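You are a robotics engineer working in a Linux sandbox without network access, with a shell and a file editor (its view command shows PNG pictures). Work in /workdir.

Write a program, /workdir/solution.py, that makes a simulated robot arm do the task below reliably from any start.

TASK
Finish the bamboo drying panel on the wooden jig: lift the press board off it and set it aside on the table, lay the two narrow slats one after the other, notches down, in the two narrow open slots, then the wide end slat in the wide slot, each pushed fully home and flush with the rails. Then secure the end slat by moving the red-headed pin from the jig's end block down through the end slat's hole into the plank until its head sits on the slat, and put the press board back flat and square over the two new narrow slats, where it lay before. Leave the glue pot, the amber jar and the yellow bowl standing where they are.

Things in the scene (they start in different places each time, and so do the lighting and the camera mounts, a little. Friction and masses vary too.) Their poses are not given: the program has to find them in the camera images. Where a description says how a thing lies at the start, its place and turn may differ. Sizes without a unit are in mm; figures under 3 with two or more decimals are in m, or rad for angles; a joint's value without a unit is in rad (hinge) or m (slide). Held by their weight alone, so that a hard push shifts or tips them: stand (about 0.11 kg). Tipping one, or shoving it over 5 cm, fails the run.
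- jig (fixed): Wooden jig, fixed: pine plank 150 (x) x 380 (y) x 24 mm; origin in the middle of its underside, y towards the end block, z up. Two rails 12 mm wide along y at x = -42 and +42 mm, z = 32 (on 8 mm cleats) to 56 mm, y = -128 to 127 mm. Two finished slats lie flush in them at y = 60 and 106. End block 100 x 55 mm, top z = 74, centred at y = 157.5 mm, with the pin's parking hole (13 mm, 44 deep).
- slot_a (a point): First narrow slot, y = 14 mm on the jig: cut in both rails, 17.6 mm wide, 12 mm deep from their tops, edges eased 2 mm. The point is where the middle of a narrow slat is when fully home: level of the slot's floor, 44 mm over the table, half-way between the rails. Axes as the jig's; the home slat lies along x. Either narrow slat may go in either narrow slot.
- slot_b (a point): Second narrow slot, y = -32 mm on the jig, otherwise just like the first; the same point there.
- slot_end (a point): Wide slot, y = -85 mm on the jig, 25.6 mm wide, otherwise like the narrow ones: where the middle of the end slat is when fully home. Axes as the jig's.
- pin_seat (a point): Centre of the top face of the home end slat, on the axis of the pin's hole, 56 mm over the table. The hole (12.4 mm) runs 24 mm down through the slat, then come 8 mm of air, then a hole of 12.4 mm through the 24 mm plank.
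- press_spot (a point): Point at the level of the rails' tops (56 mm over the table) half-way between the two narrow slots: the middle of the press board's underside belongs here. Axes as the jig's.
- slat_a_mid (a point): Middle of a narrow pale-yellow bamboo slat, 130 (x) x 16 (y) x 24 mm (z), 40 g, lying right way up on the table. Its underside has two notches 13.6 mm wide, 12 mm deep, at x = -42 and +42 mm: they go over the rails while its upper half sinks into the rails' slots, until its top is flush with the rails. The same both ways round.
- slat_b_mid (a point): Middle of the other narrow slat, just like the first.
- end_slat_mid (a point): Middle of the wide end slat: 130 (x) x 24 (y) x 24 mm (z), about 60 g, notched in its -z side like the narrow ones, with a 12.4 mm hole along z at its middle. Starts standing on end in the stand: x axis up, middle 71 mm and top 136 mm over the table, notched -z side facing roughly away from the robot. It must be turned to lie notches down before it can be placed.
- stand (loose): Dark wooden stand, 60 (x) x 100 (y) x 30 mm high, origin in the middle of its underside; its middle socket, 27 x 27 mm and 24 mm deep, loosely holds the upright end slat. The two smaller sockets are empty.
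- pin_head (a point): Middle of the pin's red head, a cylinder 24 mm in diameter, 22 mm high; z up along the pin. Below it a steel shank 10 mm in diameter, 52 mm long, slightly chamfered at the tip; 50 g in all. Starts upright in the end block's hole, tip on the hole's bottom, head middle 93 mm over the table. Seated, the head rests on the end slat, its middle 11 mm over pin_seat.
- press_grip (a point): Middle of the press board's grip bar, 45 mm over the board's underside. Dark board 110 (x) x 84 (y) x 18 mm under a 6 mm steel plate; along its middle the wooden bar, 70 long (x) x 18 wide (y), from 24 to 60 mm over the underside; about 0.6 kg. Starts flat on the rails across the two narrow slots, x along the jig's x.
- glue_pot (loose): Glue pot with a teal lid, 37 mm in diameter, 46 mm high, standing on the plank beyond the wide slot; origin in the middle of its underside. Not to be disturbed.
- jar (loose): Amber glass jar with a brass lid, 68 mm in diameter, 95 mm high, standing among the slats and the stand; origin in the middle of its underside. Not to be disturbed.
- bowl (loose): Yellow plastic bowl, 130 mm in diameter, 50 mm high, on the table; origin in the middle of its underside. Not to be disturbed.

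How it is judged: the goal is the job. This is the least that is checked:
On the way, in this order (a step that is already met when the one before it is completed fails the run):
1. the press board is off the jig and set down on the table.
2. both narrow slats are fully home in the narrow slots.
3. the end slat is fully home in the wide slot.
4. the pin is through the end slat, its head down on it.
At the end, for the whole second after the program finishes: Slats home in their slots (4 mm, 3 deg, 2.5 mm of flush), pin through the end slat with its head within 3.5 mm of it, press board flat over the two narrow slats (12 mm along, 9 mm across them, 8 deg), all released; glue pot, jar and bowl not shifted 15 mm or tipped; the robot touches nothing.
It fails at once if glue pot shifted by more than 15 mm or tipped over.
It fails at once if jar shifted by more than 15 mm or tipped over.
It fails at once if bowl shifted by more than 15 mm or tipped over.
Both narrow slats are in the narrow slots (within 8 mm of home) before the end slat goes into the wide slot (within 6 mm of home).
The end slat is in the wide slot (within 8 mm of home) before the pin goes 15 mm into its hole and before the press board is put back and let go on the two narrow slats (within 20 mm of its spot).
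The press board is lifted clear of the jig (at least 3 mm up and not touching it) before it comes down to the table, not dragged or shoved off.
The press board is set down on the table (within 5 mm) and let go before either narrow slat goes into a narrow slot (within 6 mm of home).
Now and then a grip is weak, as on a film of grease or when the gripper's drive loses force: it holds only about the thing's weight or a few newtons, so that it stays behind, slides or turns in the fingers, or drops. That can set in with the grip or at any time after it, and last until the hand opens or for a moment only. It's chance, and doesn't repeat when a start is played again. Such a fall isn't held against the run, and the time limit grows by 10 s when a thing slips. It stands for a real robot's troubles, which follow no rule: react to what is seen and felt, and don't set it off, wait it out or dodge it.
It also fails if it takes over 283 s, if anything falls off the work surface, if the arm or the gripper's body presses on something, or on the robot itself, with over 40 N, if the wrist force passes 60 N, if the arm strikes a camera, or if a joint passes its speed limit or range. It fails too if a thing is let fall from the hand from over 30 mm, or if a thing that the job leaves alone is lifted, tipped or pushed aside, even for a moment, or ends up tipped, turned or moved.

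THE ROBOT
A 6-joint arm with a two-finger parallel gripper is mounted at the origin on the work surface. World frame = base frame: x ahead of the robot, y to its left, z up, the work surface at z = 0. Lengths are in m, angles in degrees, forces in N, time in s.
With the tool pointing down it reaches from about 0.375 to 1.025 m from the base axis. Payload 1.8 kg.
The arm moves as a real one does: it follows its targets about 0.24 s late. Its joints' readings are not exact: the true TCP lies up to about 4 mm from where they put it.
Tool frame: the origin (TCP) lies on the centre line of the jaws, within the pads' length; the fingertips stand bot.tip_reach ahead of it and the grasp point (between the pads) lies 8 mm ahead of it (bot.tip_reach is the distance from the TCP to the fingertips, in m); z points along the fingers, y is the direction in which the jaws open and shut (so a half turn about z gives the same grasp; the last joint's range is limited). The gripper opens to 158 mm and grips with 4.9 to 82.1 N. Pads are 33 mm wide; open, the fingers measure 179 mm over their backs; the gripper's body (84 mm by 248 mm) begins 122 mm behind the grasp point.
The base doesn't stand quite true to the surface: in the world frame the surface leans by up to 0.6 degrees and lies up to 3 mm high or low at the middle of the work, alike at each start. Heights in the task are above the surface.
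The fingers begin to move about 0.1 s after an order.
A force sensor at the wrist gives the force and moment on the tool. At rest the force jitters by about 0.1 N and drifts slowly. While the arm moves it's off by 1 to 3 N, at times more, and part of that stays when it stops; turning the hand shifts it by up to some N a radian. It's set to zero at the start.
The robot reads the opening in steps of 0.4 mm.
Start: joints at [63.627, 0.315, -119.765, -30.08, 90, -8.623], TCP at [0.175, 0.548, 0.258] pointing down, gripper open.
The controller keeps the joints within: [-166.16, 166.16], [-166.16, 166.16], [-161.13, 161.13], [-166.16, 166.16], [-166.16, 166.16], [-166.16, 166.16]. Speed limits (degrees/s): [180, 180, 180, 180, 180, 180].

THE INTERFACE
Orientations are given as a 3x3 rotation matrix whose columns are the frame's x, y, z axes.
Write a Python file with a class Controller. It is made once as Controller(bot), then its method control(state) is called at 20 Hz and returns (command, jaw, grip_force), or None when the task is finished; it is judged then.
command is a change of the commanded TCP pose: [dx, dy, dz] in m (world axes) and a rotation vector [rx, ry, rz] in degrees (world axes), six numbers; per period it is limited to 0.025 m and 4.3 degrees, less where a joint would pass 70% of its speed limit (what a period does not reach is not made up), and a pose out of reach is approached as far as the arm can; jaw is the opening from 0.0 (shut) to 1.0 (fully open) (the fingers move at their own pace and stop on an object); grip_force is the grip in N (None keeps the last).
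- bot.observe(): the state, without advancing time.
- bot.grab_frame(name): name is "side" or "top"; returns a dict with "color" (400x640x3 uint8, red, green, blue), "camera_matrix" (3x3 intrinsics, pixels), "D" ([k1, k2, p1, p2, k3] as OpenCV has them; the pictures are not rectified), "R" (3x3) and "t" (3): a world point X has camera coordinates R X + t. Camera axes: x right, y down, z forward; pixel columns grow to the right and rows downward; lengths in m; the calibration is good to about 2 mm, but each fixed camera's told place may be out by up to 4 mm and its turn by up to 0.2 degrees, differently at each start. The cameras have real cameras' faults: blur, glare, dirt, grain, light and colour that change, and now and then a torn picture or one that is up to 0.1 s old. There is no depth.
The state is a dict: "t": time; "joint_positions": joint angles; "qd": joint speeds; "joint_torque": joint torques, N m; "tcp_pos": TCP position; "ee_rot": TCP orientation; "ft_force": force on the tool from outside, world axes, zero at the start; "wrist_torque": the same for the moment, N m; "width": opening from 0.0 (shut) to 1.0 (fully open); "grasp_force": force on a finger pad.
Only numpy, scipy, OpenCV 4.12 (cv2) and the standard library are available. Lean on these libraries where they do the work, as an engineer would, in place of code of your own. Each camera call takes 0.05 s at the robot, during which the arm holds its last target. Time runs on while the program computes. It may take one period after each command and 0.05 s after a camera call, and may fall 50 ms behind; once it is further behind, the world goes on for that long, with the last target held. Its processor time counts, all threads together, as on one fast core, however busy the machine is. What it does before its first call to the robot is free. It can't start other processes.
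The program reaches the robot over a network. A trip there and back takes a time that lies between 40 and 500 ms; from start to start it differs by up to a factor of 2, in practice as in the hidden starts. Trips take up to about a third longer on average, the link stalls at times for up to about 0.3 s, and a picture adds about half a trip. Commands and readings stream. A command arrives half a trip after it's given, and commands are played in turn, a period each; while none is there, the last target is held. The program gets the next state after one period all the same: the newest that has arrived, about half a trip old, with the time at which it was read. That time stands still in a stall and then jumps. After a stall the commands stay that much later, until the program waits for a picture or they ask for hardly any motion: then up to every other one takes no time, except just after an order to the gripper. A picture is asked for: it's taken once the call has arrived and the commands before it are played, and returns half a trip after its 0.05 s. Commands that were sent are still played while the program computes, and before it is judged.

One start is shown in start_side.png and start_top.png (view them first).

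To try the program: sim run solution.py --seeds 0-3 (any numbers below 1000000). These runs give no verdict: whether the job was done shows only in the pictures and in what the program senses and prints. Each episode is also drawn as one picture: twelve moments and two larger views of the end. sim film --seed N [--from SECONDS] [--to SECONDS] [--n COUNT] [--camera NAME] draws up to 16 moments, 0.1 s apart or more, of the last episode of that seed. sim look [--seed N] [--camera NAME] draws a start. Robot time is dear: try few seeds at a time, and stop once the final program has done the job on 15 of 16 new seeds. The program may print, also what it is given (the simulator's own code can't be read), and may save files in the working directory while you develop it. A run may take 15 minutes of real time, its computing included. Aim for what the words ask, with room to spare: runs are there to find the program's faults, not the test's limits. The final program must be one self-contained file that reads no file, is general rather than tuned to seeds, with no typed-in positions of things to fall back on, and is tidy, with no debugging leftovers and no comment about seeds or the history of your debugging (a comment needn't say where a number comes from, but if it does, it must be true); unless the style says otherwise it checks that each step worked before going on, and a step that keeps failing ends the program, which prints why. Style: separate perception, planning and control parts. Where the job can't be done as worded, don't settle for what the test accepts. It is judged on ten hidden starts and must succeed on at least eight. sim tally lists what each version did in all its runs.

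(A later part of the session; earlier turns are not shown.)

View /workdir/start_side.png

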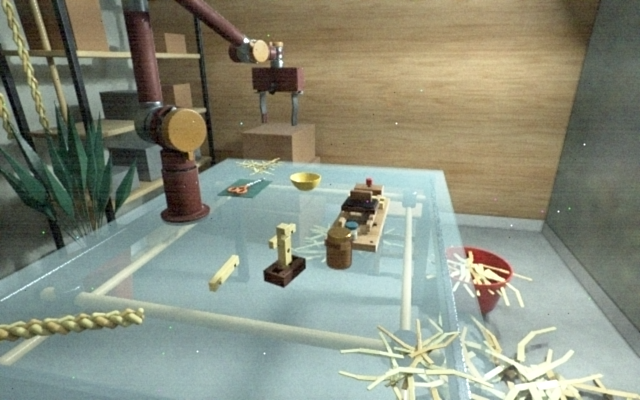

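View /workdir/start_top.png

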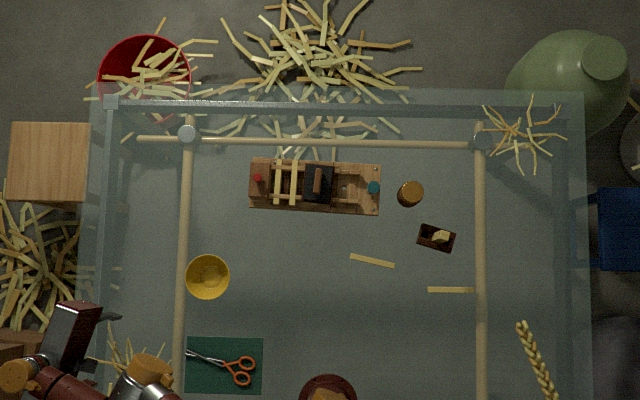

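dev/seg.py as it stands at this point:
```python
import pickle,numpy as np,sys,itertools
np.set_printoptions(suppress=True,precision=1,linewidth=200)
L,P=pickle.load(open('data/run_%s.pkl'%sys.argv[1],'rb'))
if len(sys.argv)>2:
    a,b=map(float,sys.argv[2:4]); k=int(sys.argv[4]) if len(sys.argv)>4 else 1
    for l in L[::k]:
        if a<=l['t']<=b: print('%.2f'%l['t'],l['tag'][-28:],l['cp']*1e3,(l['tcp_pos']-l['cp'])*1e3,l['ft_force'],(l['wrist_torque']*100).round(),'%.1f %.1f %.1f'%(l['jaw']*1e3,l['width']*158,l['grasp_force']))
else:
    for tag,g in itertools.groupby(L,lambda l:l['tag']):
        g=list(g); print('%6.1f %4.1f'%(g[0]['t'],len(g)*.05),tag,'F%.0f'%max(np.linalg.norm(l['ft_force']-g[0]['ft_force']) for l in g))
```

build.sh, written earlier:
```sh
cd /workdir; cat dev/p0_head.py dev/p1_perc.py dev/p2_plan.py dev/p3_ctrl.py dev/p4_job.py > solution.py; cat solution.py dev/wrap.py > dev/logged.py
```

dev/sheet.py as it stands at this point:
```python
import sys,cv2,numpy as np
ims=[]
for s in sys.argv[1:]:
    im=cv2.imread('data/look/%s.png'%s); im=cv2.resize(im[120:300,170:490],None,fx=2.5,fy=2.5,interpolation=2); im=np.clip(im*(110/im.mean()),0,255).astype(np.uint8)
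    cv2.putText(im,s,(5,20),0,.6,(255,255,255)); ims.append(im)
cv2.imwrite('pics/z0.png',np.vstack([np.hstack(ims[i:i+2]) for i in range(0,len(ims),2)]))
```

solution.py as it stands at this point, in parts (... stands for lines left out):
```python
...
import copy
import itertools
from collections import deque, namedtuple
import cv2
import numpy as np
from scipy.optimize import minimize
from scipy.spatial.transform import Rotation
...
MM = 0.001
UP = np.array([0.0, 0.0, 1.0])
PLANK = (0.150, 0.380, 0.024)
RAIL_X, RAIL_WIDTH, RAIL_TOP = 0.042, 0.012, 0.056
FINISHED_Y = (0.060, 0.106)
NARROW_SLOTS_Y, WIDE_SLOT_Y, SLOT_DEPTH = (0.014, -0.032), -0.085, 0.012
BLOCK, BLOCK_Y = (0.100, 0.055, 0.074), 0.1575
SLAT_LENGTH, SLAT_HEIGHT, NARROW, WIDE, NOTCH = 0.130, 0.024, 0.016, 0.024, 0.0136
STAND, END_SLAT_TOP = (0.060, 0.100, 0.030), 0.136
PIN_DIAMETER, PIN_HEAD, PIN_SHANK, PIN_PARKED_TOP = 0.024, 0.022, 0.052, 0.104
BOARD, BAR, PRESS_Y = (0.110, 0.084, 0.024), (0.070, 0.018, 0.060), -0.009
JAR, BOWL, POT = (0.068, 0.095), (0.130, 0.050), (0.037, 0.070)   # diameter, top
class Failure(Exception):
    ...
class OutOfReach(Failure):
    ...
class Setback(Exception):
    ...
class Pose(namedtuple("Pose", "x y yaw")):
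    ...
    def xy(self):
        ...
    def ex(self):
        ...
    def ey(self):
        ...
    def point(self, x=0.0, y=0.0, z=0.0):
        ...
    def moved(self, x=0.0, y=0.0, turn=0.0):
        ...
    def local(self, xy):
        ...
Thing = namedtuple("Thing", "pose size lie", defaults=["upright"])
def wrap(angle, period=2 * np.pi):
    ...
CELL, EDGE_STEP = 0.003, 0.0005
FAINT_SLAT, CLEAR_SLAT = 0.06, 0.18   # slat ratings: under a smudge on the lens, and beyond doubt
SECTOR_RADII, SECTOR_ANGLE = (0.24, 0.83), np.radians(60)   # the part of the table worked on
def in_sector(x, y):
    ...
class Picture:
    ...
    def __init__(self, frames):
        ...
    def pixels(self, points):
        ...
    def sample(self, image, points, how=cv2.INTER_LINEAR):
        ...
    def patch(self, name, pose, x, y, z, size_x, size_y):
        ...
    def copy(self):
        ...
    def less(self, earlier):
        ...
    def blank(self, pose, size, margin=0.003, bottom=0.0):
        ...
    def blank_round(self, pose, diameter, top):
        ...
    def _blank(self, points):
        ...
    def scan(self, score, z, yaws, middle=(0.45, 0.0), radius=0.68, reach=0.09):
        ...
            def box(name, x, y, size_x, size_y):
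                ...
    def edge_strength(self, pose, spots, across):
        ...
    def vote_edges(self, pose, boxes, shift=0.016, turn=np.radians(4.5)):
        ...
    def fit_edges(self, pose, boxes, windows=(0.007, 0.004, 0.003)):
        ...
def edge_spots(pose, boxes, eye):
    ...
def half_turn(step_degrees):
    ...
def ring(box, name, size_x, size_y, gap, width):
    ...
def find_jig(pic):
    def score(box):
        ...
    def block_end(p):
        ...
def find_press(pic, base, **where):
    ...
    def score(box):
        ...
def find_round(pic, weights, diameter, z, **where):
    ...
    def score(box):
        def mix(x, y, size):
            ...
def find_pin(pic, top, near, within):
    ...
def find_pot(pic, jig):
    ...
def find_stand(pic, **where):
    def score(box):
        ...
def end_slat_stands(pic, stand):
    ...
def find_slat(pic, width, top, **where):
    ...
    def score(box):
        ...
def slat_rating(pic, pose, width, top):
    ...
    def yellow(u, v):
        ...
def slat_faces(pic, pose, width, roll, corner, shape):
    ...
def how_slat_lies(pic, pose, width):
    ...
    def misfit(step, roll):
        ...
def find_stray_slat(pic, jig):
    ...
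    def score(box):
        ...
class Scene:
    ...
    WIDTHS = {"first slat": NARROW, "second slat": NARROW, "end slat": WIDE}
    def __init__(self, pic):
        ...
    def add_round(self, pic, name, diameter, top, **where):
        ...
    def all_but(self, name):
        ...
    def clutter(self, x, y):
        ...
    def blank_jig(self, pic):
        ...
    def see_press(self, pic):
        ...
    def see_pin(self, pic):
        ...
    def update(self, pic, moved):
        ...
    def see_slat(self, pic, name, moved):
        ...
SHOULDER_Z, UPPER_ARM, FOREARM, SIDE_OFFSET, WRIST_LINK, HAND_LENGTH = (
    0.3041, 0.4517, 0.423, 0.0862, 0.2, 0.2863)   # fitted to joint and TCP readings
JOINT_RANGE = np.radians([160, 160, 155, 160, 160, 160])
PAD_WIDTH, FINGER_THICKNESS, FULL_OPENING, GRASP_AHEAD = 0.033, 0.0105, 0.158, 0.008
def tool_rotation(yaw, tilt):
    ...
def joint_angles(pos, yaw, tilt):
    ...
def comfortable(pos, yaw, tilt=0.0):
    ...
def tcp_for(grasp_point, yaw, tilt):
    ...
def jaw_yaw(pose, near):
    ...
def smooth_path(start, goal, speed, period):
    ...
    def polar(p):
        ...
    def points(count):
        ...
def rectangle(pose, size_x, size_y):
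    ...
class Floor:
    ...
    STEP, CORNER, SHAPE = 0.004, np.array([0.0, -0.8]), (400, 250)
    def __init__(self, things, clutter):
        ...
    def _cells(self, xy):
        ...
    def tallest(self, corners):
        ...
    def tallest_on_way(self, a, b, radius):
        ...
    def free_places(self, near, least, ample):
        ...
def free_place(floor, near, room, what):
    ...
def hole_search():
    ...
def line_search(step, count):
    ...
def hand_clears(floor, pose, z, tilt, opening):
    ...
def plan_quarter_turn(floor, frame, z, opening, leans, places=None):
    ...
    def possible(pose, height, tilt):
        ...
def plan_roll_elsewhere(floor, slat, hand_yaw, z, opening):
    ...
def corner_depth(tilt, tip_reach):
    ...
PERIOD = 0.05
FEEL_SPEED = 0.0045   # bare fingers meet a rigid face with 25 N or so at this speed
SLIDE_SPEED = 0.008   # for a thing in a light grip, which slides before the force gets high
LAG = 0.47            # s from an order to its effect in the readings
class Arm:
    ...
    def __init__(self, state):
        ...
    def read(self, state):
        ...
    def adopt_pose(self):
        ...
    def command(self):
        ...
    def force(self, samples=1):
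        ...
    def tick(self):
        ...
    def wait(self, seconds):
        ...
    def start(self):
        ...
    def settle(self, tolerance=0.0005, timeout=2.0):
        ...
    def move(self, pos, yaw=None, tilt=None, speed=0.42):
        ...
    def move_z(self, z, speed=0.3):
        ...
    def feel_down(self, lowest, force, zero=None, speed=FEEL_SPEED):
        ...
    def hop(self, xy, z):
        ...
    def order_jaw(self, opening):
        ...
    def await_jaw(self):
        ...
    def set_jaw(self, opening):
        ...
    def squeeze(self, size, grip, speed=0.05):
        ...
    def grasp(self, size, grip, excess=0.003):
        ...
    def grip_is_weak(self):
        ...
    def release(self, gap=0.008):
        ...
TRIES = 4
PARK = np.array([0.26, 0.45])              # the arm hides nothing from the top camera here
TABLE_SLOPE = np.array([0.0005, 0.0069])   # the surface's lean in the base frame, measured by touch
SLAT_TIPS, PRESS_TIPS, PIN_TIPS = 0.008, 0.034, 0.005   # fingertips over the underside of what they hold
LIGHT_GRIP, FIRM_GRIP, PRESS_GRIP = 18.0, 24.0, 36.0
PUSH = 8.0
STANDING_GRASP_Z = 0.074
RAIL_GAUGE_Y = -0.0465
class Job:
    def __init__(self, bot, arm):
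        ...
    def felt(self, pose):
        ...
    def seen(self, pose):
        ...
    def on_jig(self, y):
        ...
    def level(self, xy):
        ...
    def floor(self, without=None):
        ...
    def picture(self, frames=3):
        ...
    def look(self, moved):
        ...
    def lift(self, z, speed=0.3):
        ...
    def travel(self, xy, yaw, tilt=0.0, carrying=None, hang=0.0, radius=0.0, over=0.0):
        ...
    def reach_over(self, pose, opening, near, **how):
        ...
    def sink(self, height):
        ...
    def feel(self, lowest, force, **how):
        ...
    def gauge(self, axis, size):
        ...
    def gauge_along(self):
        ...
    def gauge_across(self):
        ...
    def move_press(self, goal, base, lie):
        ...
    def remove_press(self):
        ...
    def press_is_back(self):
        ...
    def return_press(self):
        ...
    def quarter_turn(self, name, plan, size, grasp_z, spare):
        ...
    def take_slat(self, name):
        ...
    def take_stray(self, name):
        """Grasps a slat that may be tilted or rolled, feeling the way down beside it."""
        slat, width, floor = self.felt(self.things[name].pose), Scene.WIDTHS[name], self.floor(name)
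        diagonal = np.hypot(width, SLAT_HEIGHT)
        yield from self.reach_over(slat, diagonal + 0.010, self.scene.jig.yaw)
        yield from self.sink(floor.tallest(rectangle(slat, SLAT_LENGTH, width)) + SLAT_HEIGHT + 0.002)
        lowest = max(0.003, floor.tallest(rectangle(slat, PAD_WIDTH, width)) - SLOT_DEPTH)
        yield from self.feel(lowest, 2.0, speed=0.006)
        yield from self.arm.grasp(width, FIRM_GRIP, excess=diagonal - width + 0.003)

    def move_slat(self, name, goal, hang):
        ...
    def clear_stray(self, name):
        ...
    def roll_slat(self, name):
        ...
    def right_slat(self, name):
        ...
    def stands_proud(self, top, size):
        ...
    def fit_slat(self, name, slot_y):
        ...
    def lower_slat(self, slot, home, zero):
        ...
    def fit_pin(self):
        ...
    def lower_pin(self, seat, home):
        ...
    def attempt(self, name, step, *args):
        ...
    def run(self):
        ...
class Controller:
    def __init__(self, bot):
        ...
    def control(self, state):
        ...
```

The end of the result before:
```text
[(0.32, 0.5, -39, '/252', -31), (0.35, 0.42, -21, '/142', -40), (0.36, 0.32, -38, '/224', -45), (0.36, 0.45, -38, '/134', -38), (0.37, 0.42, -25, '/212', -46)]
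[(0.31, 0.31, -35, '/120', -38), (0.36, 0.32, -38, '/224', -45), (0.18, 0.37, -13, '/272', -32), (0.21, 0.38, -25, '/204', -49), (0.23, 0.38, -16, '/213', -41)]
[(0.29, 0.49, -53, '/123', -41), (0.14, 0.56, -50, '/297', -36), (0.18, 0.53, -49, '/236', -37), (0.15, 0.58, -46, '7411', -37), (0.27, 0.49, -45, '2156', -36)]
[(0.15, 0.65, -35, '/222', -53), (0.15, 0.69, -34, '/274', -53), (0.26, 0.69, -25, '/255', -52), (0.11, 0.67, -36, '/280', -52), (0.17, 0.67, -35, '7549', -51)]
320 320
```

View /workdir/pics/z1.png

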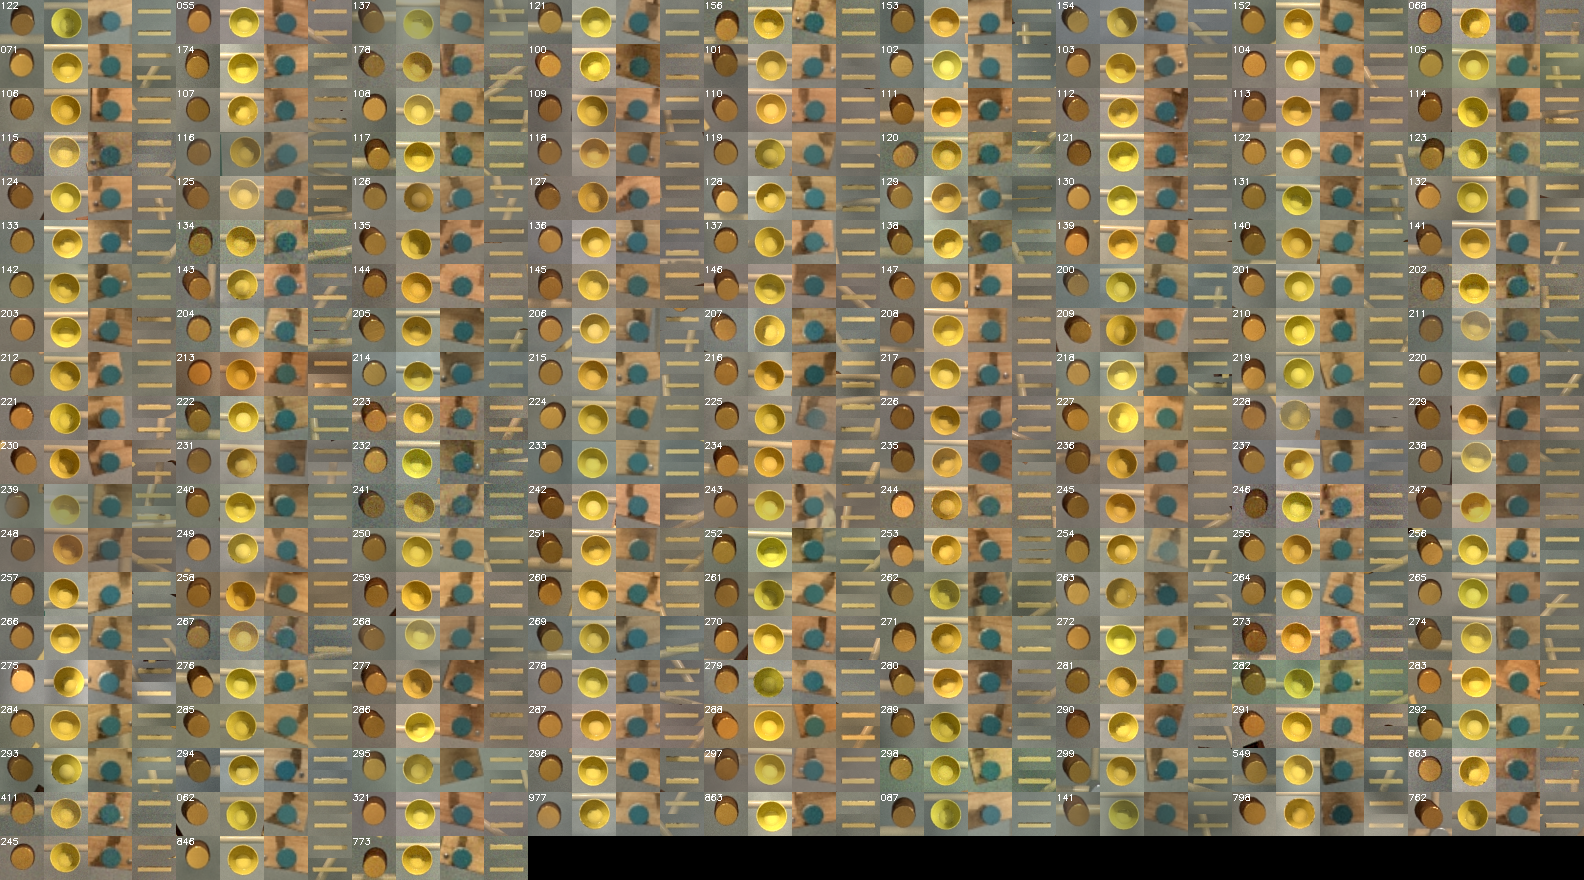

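```bash
cd /workdir && python3 - <<'E'
p='dev/p4_job.py'; s=open(p).read()
old='''        yield from self.arm.grasp(width, FIRM_GRIP, excess=diagonal - width + 0.003)
'''
s=s.replace(old,'''        yield from arm.grasp(width, FIRM_GRIP, excess=diagonal - width + 0.003)
        zero = arm.force(4)
        yield from arm.move_z(arm.pos[2] + 0.003)
        yield from arm.wait(0.8)
        if zero[2] - arm.force(3)[2] > 8.0:
            raise Setback("what the fingers hold is fixed")
''').replace('''        diagonal = np.hypot(width, SLAT_HEIGHT)
''','''        arm, diagonal = self.arm, np.hypot(width, SLAT_HEIGHT)
''')
open(p,'w').write(s)
E
sh dev/build.sh; python3 -m pyflakes solution.py; awk 'length>120' solution.py; sed "s#^INJECT=.*#INJECT=[('fit_slat/travel/move',1.1)]#" dev/logged.py > dev/inj_22.py; sim run dev/inj_22.py --seeds 22
```

```text
seed 22: ran (223.67 s, 3.89 s of it while the program computed)
  peaks (forces smoothed over 0.04 s; joint_speed as a share of its limit): {'wrist_N': 30.26, 'joint_speed': 0.51}
  printed:
    INJECTED 68.425
    Setback with the first slat at 69 s: the thing has left the fingers.
    Setback with the first slat at 89 s: the thing has left the fingers.
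    The panel is finished.
    log 244798
seed 22 drawn, picture: /workdir/pics/film_51_22.png
1 run
```

View /workdir/pics/film_51_22.png

```bash
cd /workdir && python3 dev/seg.py 244798 | awk '$1>66 && $1<135 && $2>1.5' | cut -c1-100; sim tally | tail -3
```

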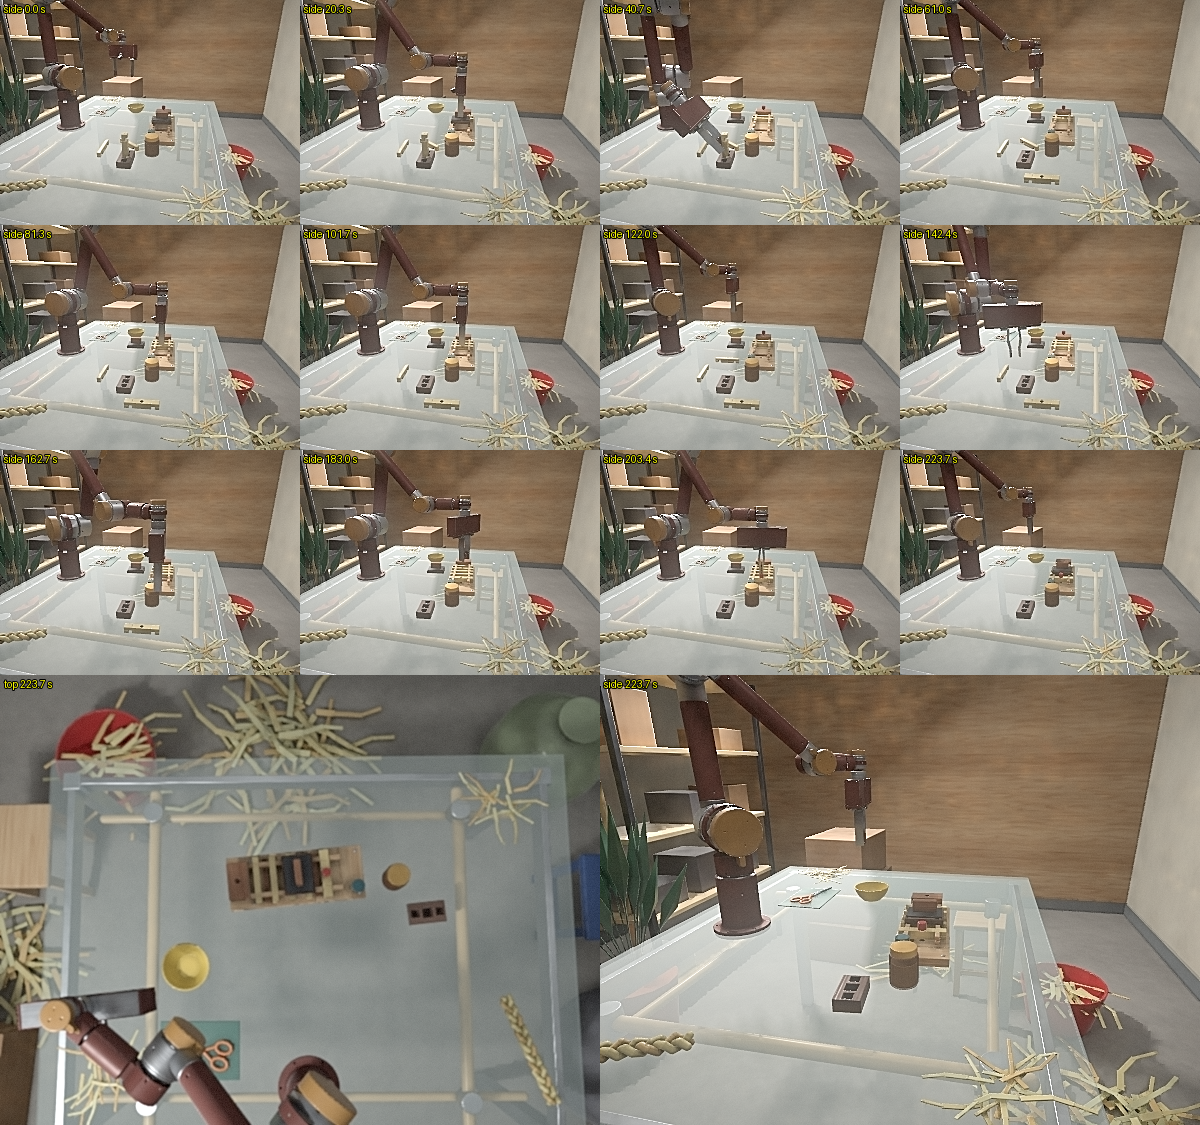

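```text
  71.0  2.1 attempt/look/travel/move F3
  73.6  2.1 attempt/fit_slat/right_slat/clear_stray/take_stray/reach_over/travel/move F4
  79.1  7.0 attempt/fit_slat/right_slat/clear_stray/take_stray/feel/feel_down F1
  90.8  2.1 attempt/look/travel/move F4
  93.3  2.1 attempt/fit_slat/right_slat/clear_stray/take_stray/reach_over/travel/move F4
  98.9  7.0 attempt/fit_slat/right_slat/clear_stray/take_stray/feel/feel_down F1
 111.9  3.2 attempt/fit_slat/right_slat/clear_stray/move_slat/feel/feel_down F1
 117.0  2.3 attempt/fit_slat/right_slat/look/travel/move F4
 119.8  2.4 attempt/fit_slat/take_slat/reach_over/travel/move F3
 130.3  4.4 attempt/fit_slat/lower_slat/feel/feel_down F10
version 22, dev/short.py: 1 runs, on seeds 22; peak wrist force 19 N, highest fall 0 mm, largest shift of a thing to be left alone 1 mm
version 23, dev/inj_22.py: 1 runs, on seeds 22; peak wrist force 30 N, highest fall 28 mm, largest shift of a thing to be left alone 1 mm
The program as it stands hasn't run.
```

```bash
cd /workdir && md5sum solution.py && sim run solution.py --seeds 24-27
```

```text
3d9626d2ef104630711ecc249bad1a9c  solution.py
seed 24: ran (170.49 s, 2.35 s of it while the program computed)
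  peaks (forces smoothed over 0.04 s; joint_speed as a share of its limit): {'wrist_N': 19.85, 'joint_speed': 0.54}
  printed:
    The panel is finished.
seed 25: ran (193.96 s, 3.37 s of it while the program computed)
  peaks (forces smoothed over 0.04 s; joint_speed as a share of its limit): {'wrist_N': 15.96, 'joint_speed': 0.54}
  printed:
    Setback with the press at 24 s: the grip lost its force.
    Setback with the first slat at 82 s: the thing has left the fingers.
    The panel is finished.
seed 26: ran (164.02 s, 2.88 s of it while the program computed)
  peaks (forces smoothed over 0.04 s; joint_speed as a share of its limit): {'wrist_N': 30.46, 'joint_speed': 0.55}
  printed:
    The panel is finished.
seed 27: ran (169.29 s, 3.05 s of it while the program computed)
  peaks (forces smoothed over 0.04 s; joint_speed as a share of its limit): {'wrist_N': 20.11, 'joint_speed': 0.54}
  printed:
    Setback with the first slat at 64 s: the thing has left the fingers.
    The panel is finished.
seed 24 drawn, picture: /workdir/pics/film_55_24.png
seed 25 drawn, picture: /workdir/pics/film_55_25.png
seed 26 drawn, picture: /workdir/pics/film_55_26.png
seed 27 drawn, picture: /workdir/pics/film_55_27.png
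4 run
```

```bash
cd /workdir && sim run solution.py --seeds 28-33
```

```text
seed 28: ran (167.58 s, 2.27 s of it while the program computed)
  peaks (forces smoothed over 0.04 s; joint_speed as a share of its limit): {'wrist_N': 33.84, 'joint_speed': 0.51}
  printed:
    The panel is finished.
seed 29: ran (173.72 s, 2.52 s of it while the program computed)
  peaks (forces smoothed over 0.04 s; joint_speed as a share of its limit): {'wrist_N': 14.42, 'joint_speed': 0.53}
  printed:
    Setback with the end slat at 108 s: the thing has left the fingers.
    The panel is finished.
seed 30: ran (178.77 s, 2.57 s of it while the program computed)
  peaks (forces smoothed over 0.04 s; joint_speed as a share of its limit): {'wrist_N': 21.12, 'joint_speed': 0.53}
  printed:
    Setback with the first slat at 67 s: the thing has left the fingers.
    The panel is finished.
seed 31: ran (156.51 s, 2.32 s of it while the program computed)
  peaks (forces smoothed over 0.04 s; joint_speed as a share of its limit): {'wrist_N': 23.92, 'joint_speed': 0.54}
  printed:
    The panel is finished.
seed 32: ran (161.66 s, 2.1 s of it while the program computed)
  peaks (forces smoothed over 0.04 s; joint_speed as a share of its limit): {'wrist_N': 17.44, 'joint_speed': 0.53}
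  printed:
    The panel is finished.
seed 33: ran (152.4 s, 2.38 s of it while the program computed)
  peaks (forces smoothed over 0.04 s; joint_speed as a share of its limit): {'wrist_N': 27.68, 'joint_speed': 0.55}
  printed:
    The panel is finished.
seed 28 drawn, picture: /workdir/pics/film_61_28.png
seed 29 drawn, picture: /workdir/pics/film_61_29.png
seed 30 drawn, picture: /workdir/pics/film_61_30.png
seed 31 drawn, picture: /workdir/pics/film_61_31.png
seed 32 drawn, picture: /workdir/pics/film_61_32.png
seed 33 drawn, picture: /workdir/pics/film_61_33.png
6 run
```

```bash
cd /workdir && sim run solution.py --seeds 34-39; sim tally | tail -9
```

```text
seed 34: ran (152.61 s, 2.23 s of it while the program computed)
  peaks (forces smoothed over 0.04 s; joint_speed as a share of its limit): {'wrist_N': 36.7, 'joint_speed': 0.55}
  printed:
    The panel is finished.
seed 35: ran (163.92 s, 2.08 s of it while the program computed)
  peaks (forces smoothed over 0.04 s; joint_speed as a share of its limit): {'wrist_N': 29.25, 'joint_speed': 0.54}
  printed:
    The panel is finished.
seed 36: ran (157.12 s, 2.04 s of it while the program computed)
  peaks (forces smoothed over 0.04 s; joint_speed as a share of its limit): {'wrist_N': 21.12, 'joint_speed': 0.55}
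  printed:
    The panel is finished.
seed 37: ran (164.81 s, 2.41 s of it while the program computed)
  peaks (forces smoothed over 0.04 s; joint_speed as a share of its limit): {'wrist_N': 17.4, 'joint_speed': 0.54}
  printed:
    Setback with the first slat at 60 s: the thing has left the fingers.
    The panel is finished.
seed 38: ran (166.38 s, 2.33 s of it while the program computed)
  peaks (forces smoothed over 0.04 s; joint_speed as a share of its limit): {'wrist_N': 16.13, 'joint_speed': 0.54}
  printed:
    The panel is finished.
seed 39: ran (155.51 s, 2.04 s of it while the program computed)
  peaks (forces smoothed over 0.04 s; joint_speed as a share of its limit): {'wrist_N': 29.48, 'joint_speed': 0.54}
  printed:
    The panel is finished.
seed 34 drawn, picture: /workdir/pics/film_67_34.png
seed 35 drawn, picture: /workdir/pics/film_67_35.png
seed 36 drawn, picture: /workdir/pics/film_67_36.png
seed 37 drawn, picture: /workdir/pics/film_67_37.png
seed 38 drawn, picture: /workdir/pics/film_67_38.png
seed 39 drawn, picture: /workdir/pics/film_67_39.png
6 run
version 16, dev/inj_16.py: 1 runs, on seeds 16; peak wrist force 34 N, highest fall 12 mm, largest shift of a thing to be left alone 2 mm
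version 17, dev/inj_17.py: 1 runs, on seeds 17; peak wrist force 40 N, highest fall 2 mm, largest shift of a thing to be left alone 1 mm
version 18, dev/inj_17.py: 1 runs, on seeds 17; peak wrist force 32 N, highest fall 2 mm, largest shift of a thing to be left alone 1 mm
version 19, dev/inj_17.py: 1 runs, on seeds 17; peak wrist force 33 N, highest fall 4 mm, largest shift of a thing to be left alone 1 mm
version 20, dev/inj_17.py: 1 runs, on seeds 17; peak wrist force 33 N, highest fall 0 mm, largest shift of a thing to be left alone 1 mm
version 21, solution.py: 4 runs, on seeds 20-23; peak wrist force 61 N, highest fall 0 mm, largest shift of a thing to be left alone 1 mm
version 22, dev/short.py: 1 runs, on seeds 22; peak wrist force 19 N, highest fall 0 mm, largest shift of a thing to be left alone 1 mm
version 23, dev/inj_22.py: 1 runs, on seeds 22; peak wrist force 30 N, highest fall 28 mm, largest shift of a thing to be left alone 1 mm
version 24, solution.py as it stands: 16 runs, on seeds 24-39; peak wrist force 37 N, highest fall 0 mm, largest shift of a thing to be left alone 2 mm
```

```bash
cd /workdir && python3 - <<'E'
import cv2,glob,numpy as np
ims=[]
for s in range(24,40):
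    im=cv2.imread(sorted(glob.glob('pics/film_*_%d.png'%s))[-1]); top=im[675:,:600][130:330,130:480]; side=im[675:,600:][180:330,210:400]
    a=cv2.resize(top,None,fx=1.2,fy=1.2,interpolation=2); b=cv2.resize(side,(304,240),interpolation=2); o=np.hstack([a,b]); cv2.putText(o,str(s),(5,20),0,.7,(255,255,255),2); ims.append(o)
cv2.imwrite('pics/z0.png',np.vstack([np.hstack(ims[i:i+2]) for i in range(0,16,2)]))
E
md5sum solution.py; grep -n -i "seed\|debug\|open(\|pickle\|print(" solution.py; grep -n "#" solution.py | grep -v "=====" | cut -c1-150
```

View /workdir/pics/z0.png

```text
3d9626d2ef104630711ecc249bad1a9c  solution.py
1227:            print("The %s stands proud: taking hold of it again." % name)
1267:            print("The pin stands proud: taking hold of it again.")
1294:            print("Setback with the %s at %.0f s: %s." % (name, arm.state["t"], reason))
1317:        print("The panel is finished.")
1332:            print("Stopped: %s." % reason)
22:# Geometry
36:JAR, BOWL, POT = (0.068, 0.095), (0.130, 0.050), (0.037, 0.070)   # diameter, top
78:# pose: in the camera's frame; size: of a box around it, from the table up; lie: how or where it rests
87:# Perception
90:FAINT_SLAT, CLEAR_SLAT = 0.06, 0.18   # slat ratings: under a smudge on the lens, and beyond doubt
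91:SECTOR_RADII, SECTOR_ANGLE = (0.24, 0.83), np.radians(60)   # the part of the table worked on
457:        self.background = pic   # the things are painted out of it as they are found
469:        if not end_slat_stands(pic, stand):   # a stand under a smudge may lose to the jar's dark side
584:# Planning
587:    0.3041, 0.4517, 0.423, 0.0862, 0.2, 0.2863)   # fitted to joint and TCP readings
718:    # distance behind the grasp point, half depth and width of the fingers, the body and the wrist
722:        parts.append((0.12, 0.085, 0.06))   # the bracket on the body's -x side
779:# Control
782:FEEL_SPEED = 0.0045   # bare fingers meet a rigid face with 25 N or so at this speed
783:SLIDE_SPEED = 0.008   # for a thing in a light grip, which slides before the force gets high
784:LAG = 0.47            # s from an order to its effect in the readings
917:# The job
920:PARK = np.array([0.26, 0.45])              # the arm hides nothing from the top camera here
921:TABLE_SLOPE = np.array([0.0005, 0.0069])   # the surface's lean in the base frame, measured by touch
922:SLAT_TIPS, PRESS_TIPS, PIN_TIPS = 0.008, 0.034, 0.005   # fingertips over the underside of what they hold
933:        self.shift = np.zeros(2)   # where the arm finds things, less where the camera sees them
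934:        self.table = 0.0           # height of the surface's plane at the base, as the arm reads it
936:    # ---- between the camera's frame and the arm's
954:    # ---- looking and moving about
985:        except OutOfReach:   # go with the hand upright, and lean it on arrival
1012:    # ---- finding the jig by touch
1056:    # ---- the press board
1096:    # ---- getting a slat to lie on the table, notches down
1112:        if thing.lie == "standing":   # so high that a slat sliding in the fingers can't drag the stand
1196:    # ---- fitting the slats and the pin
1284:    # ---- the whole job
1297:            if arm.width > arm.jaw + 0.003:   # something is still between the fingers
1311:        # The upright end slat goes first: it is tall enough to meet the hand's body beside the others.
```

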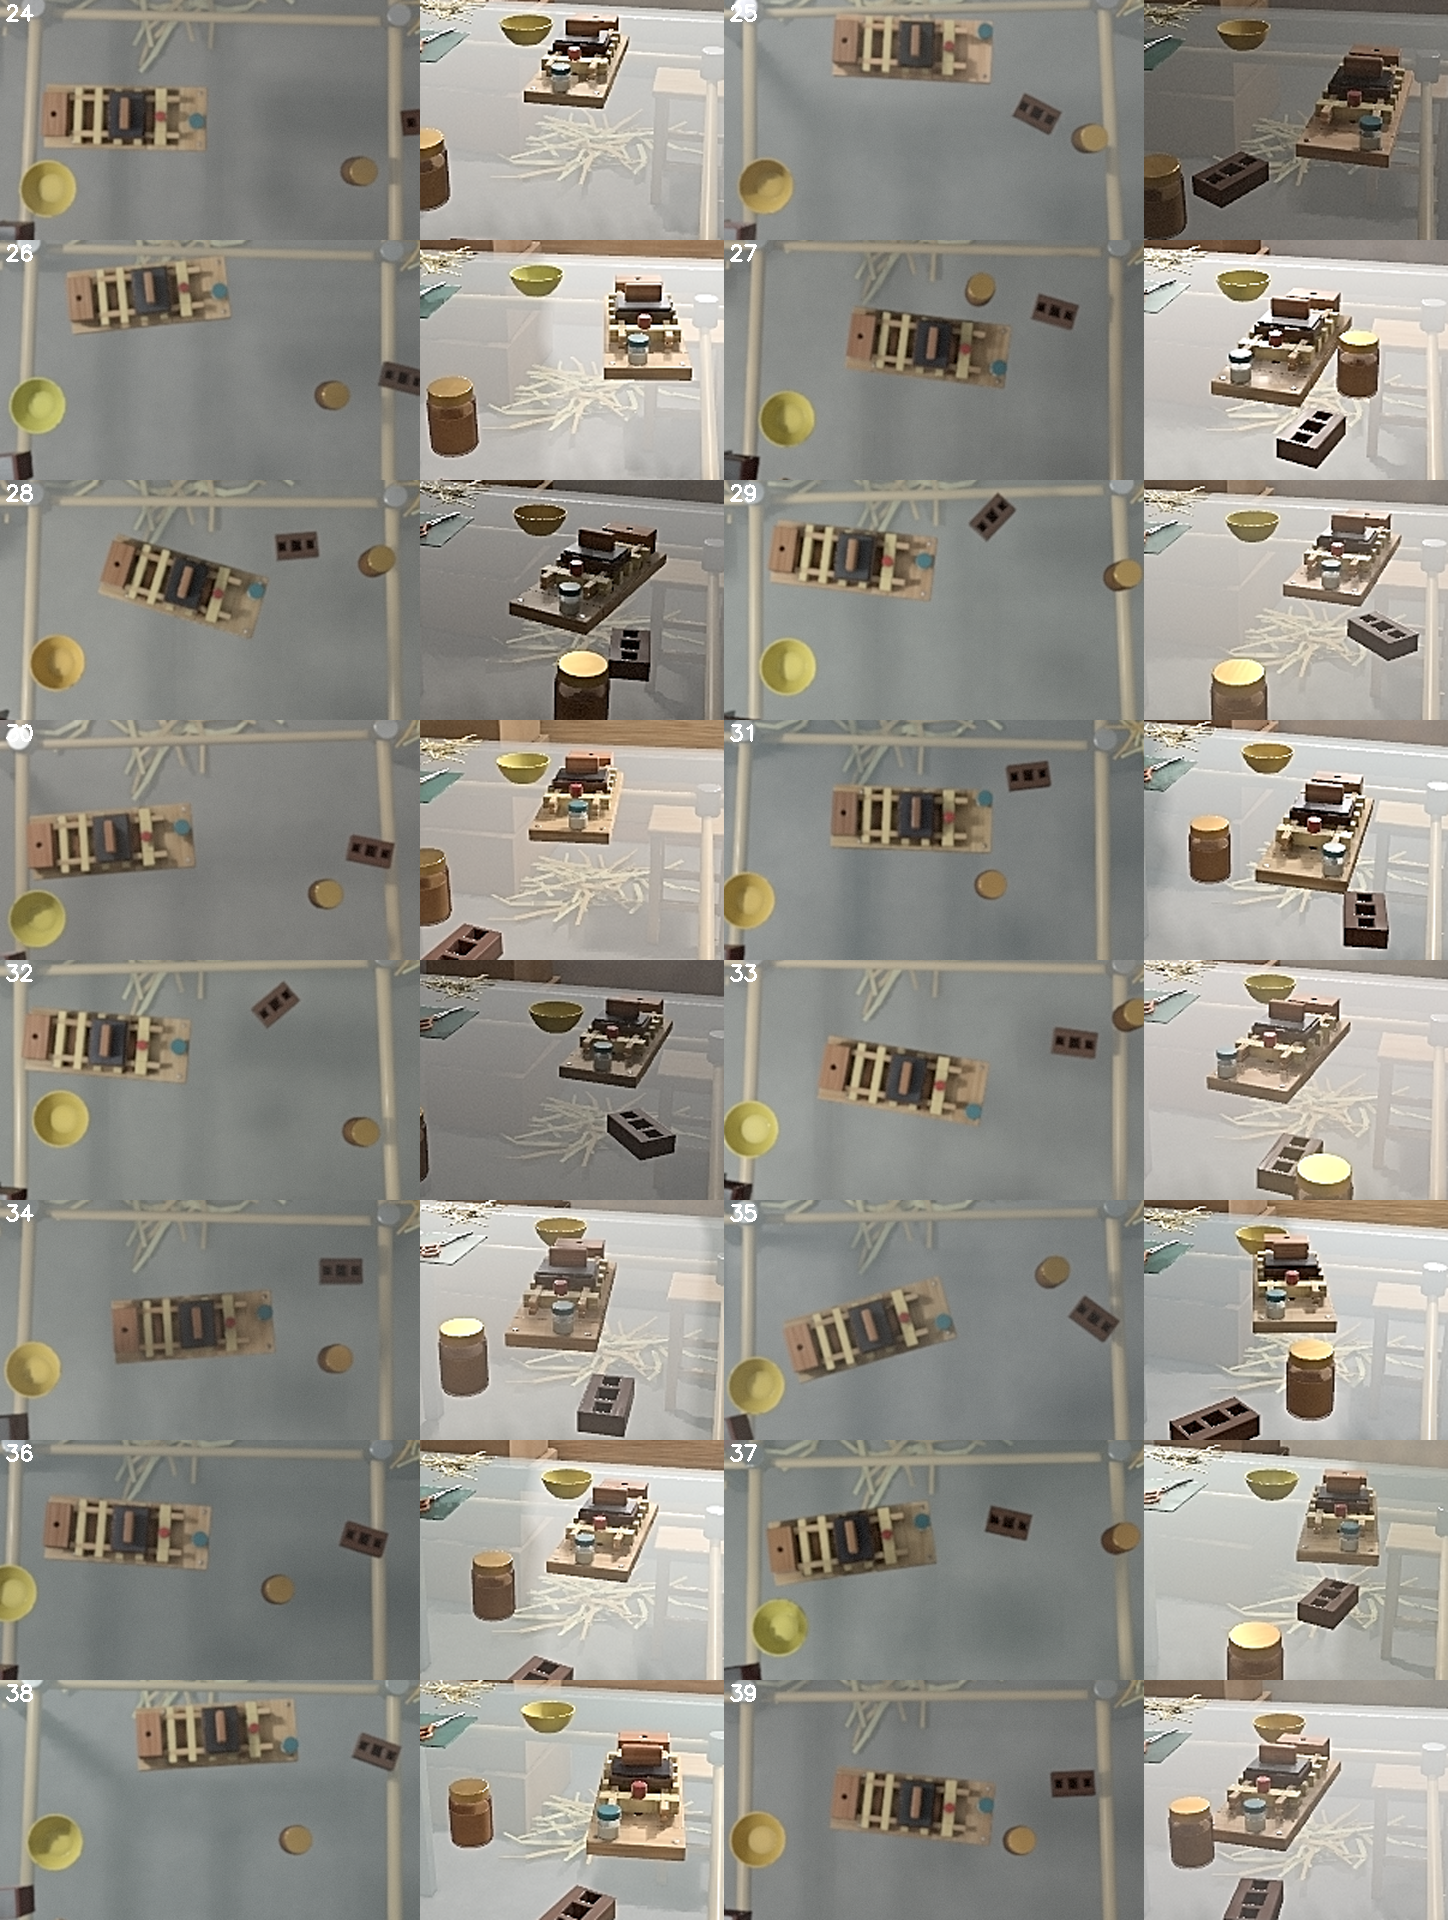

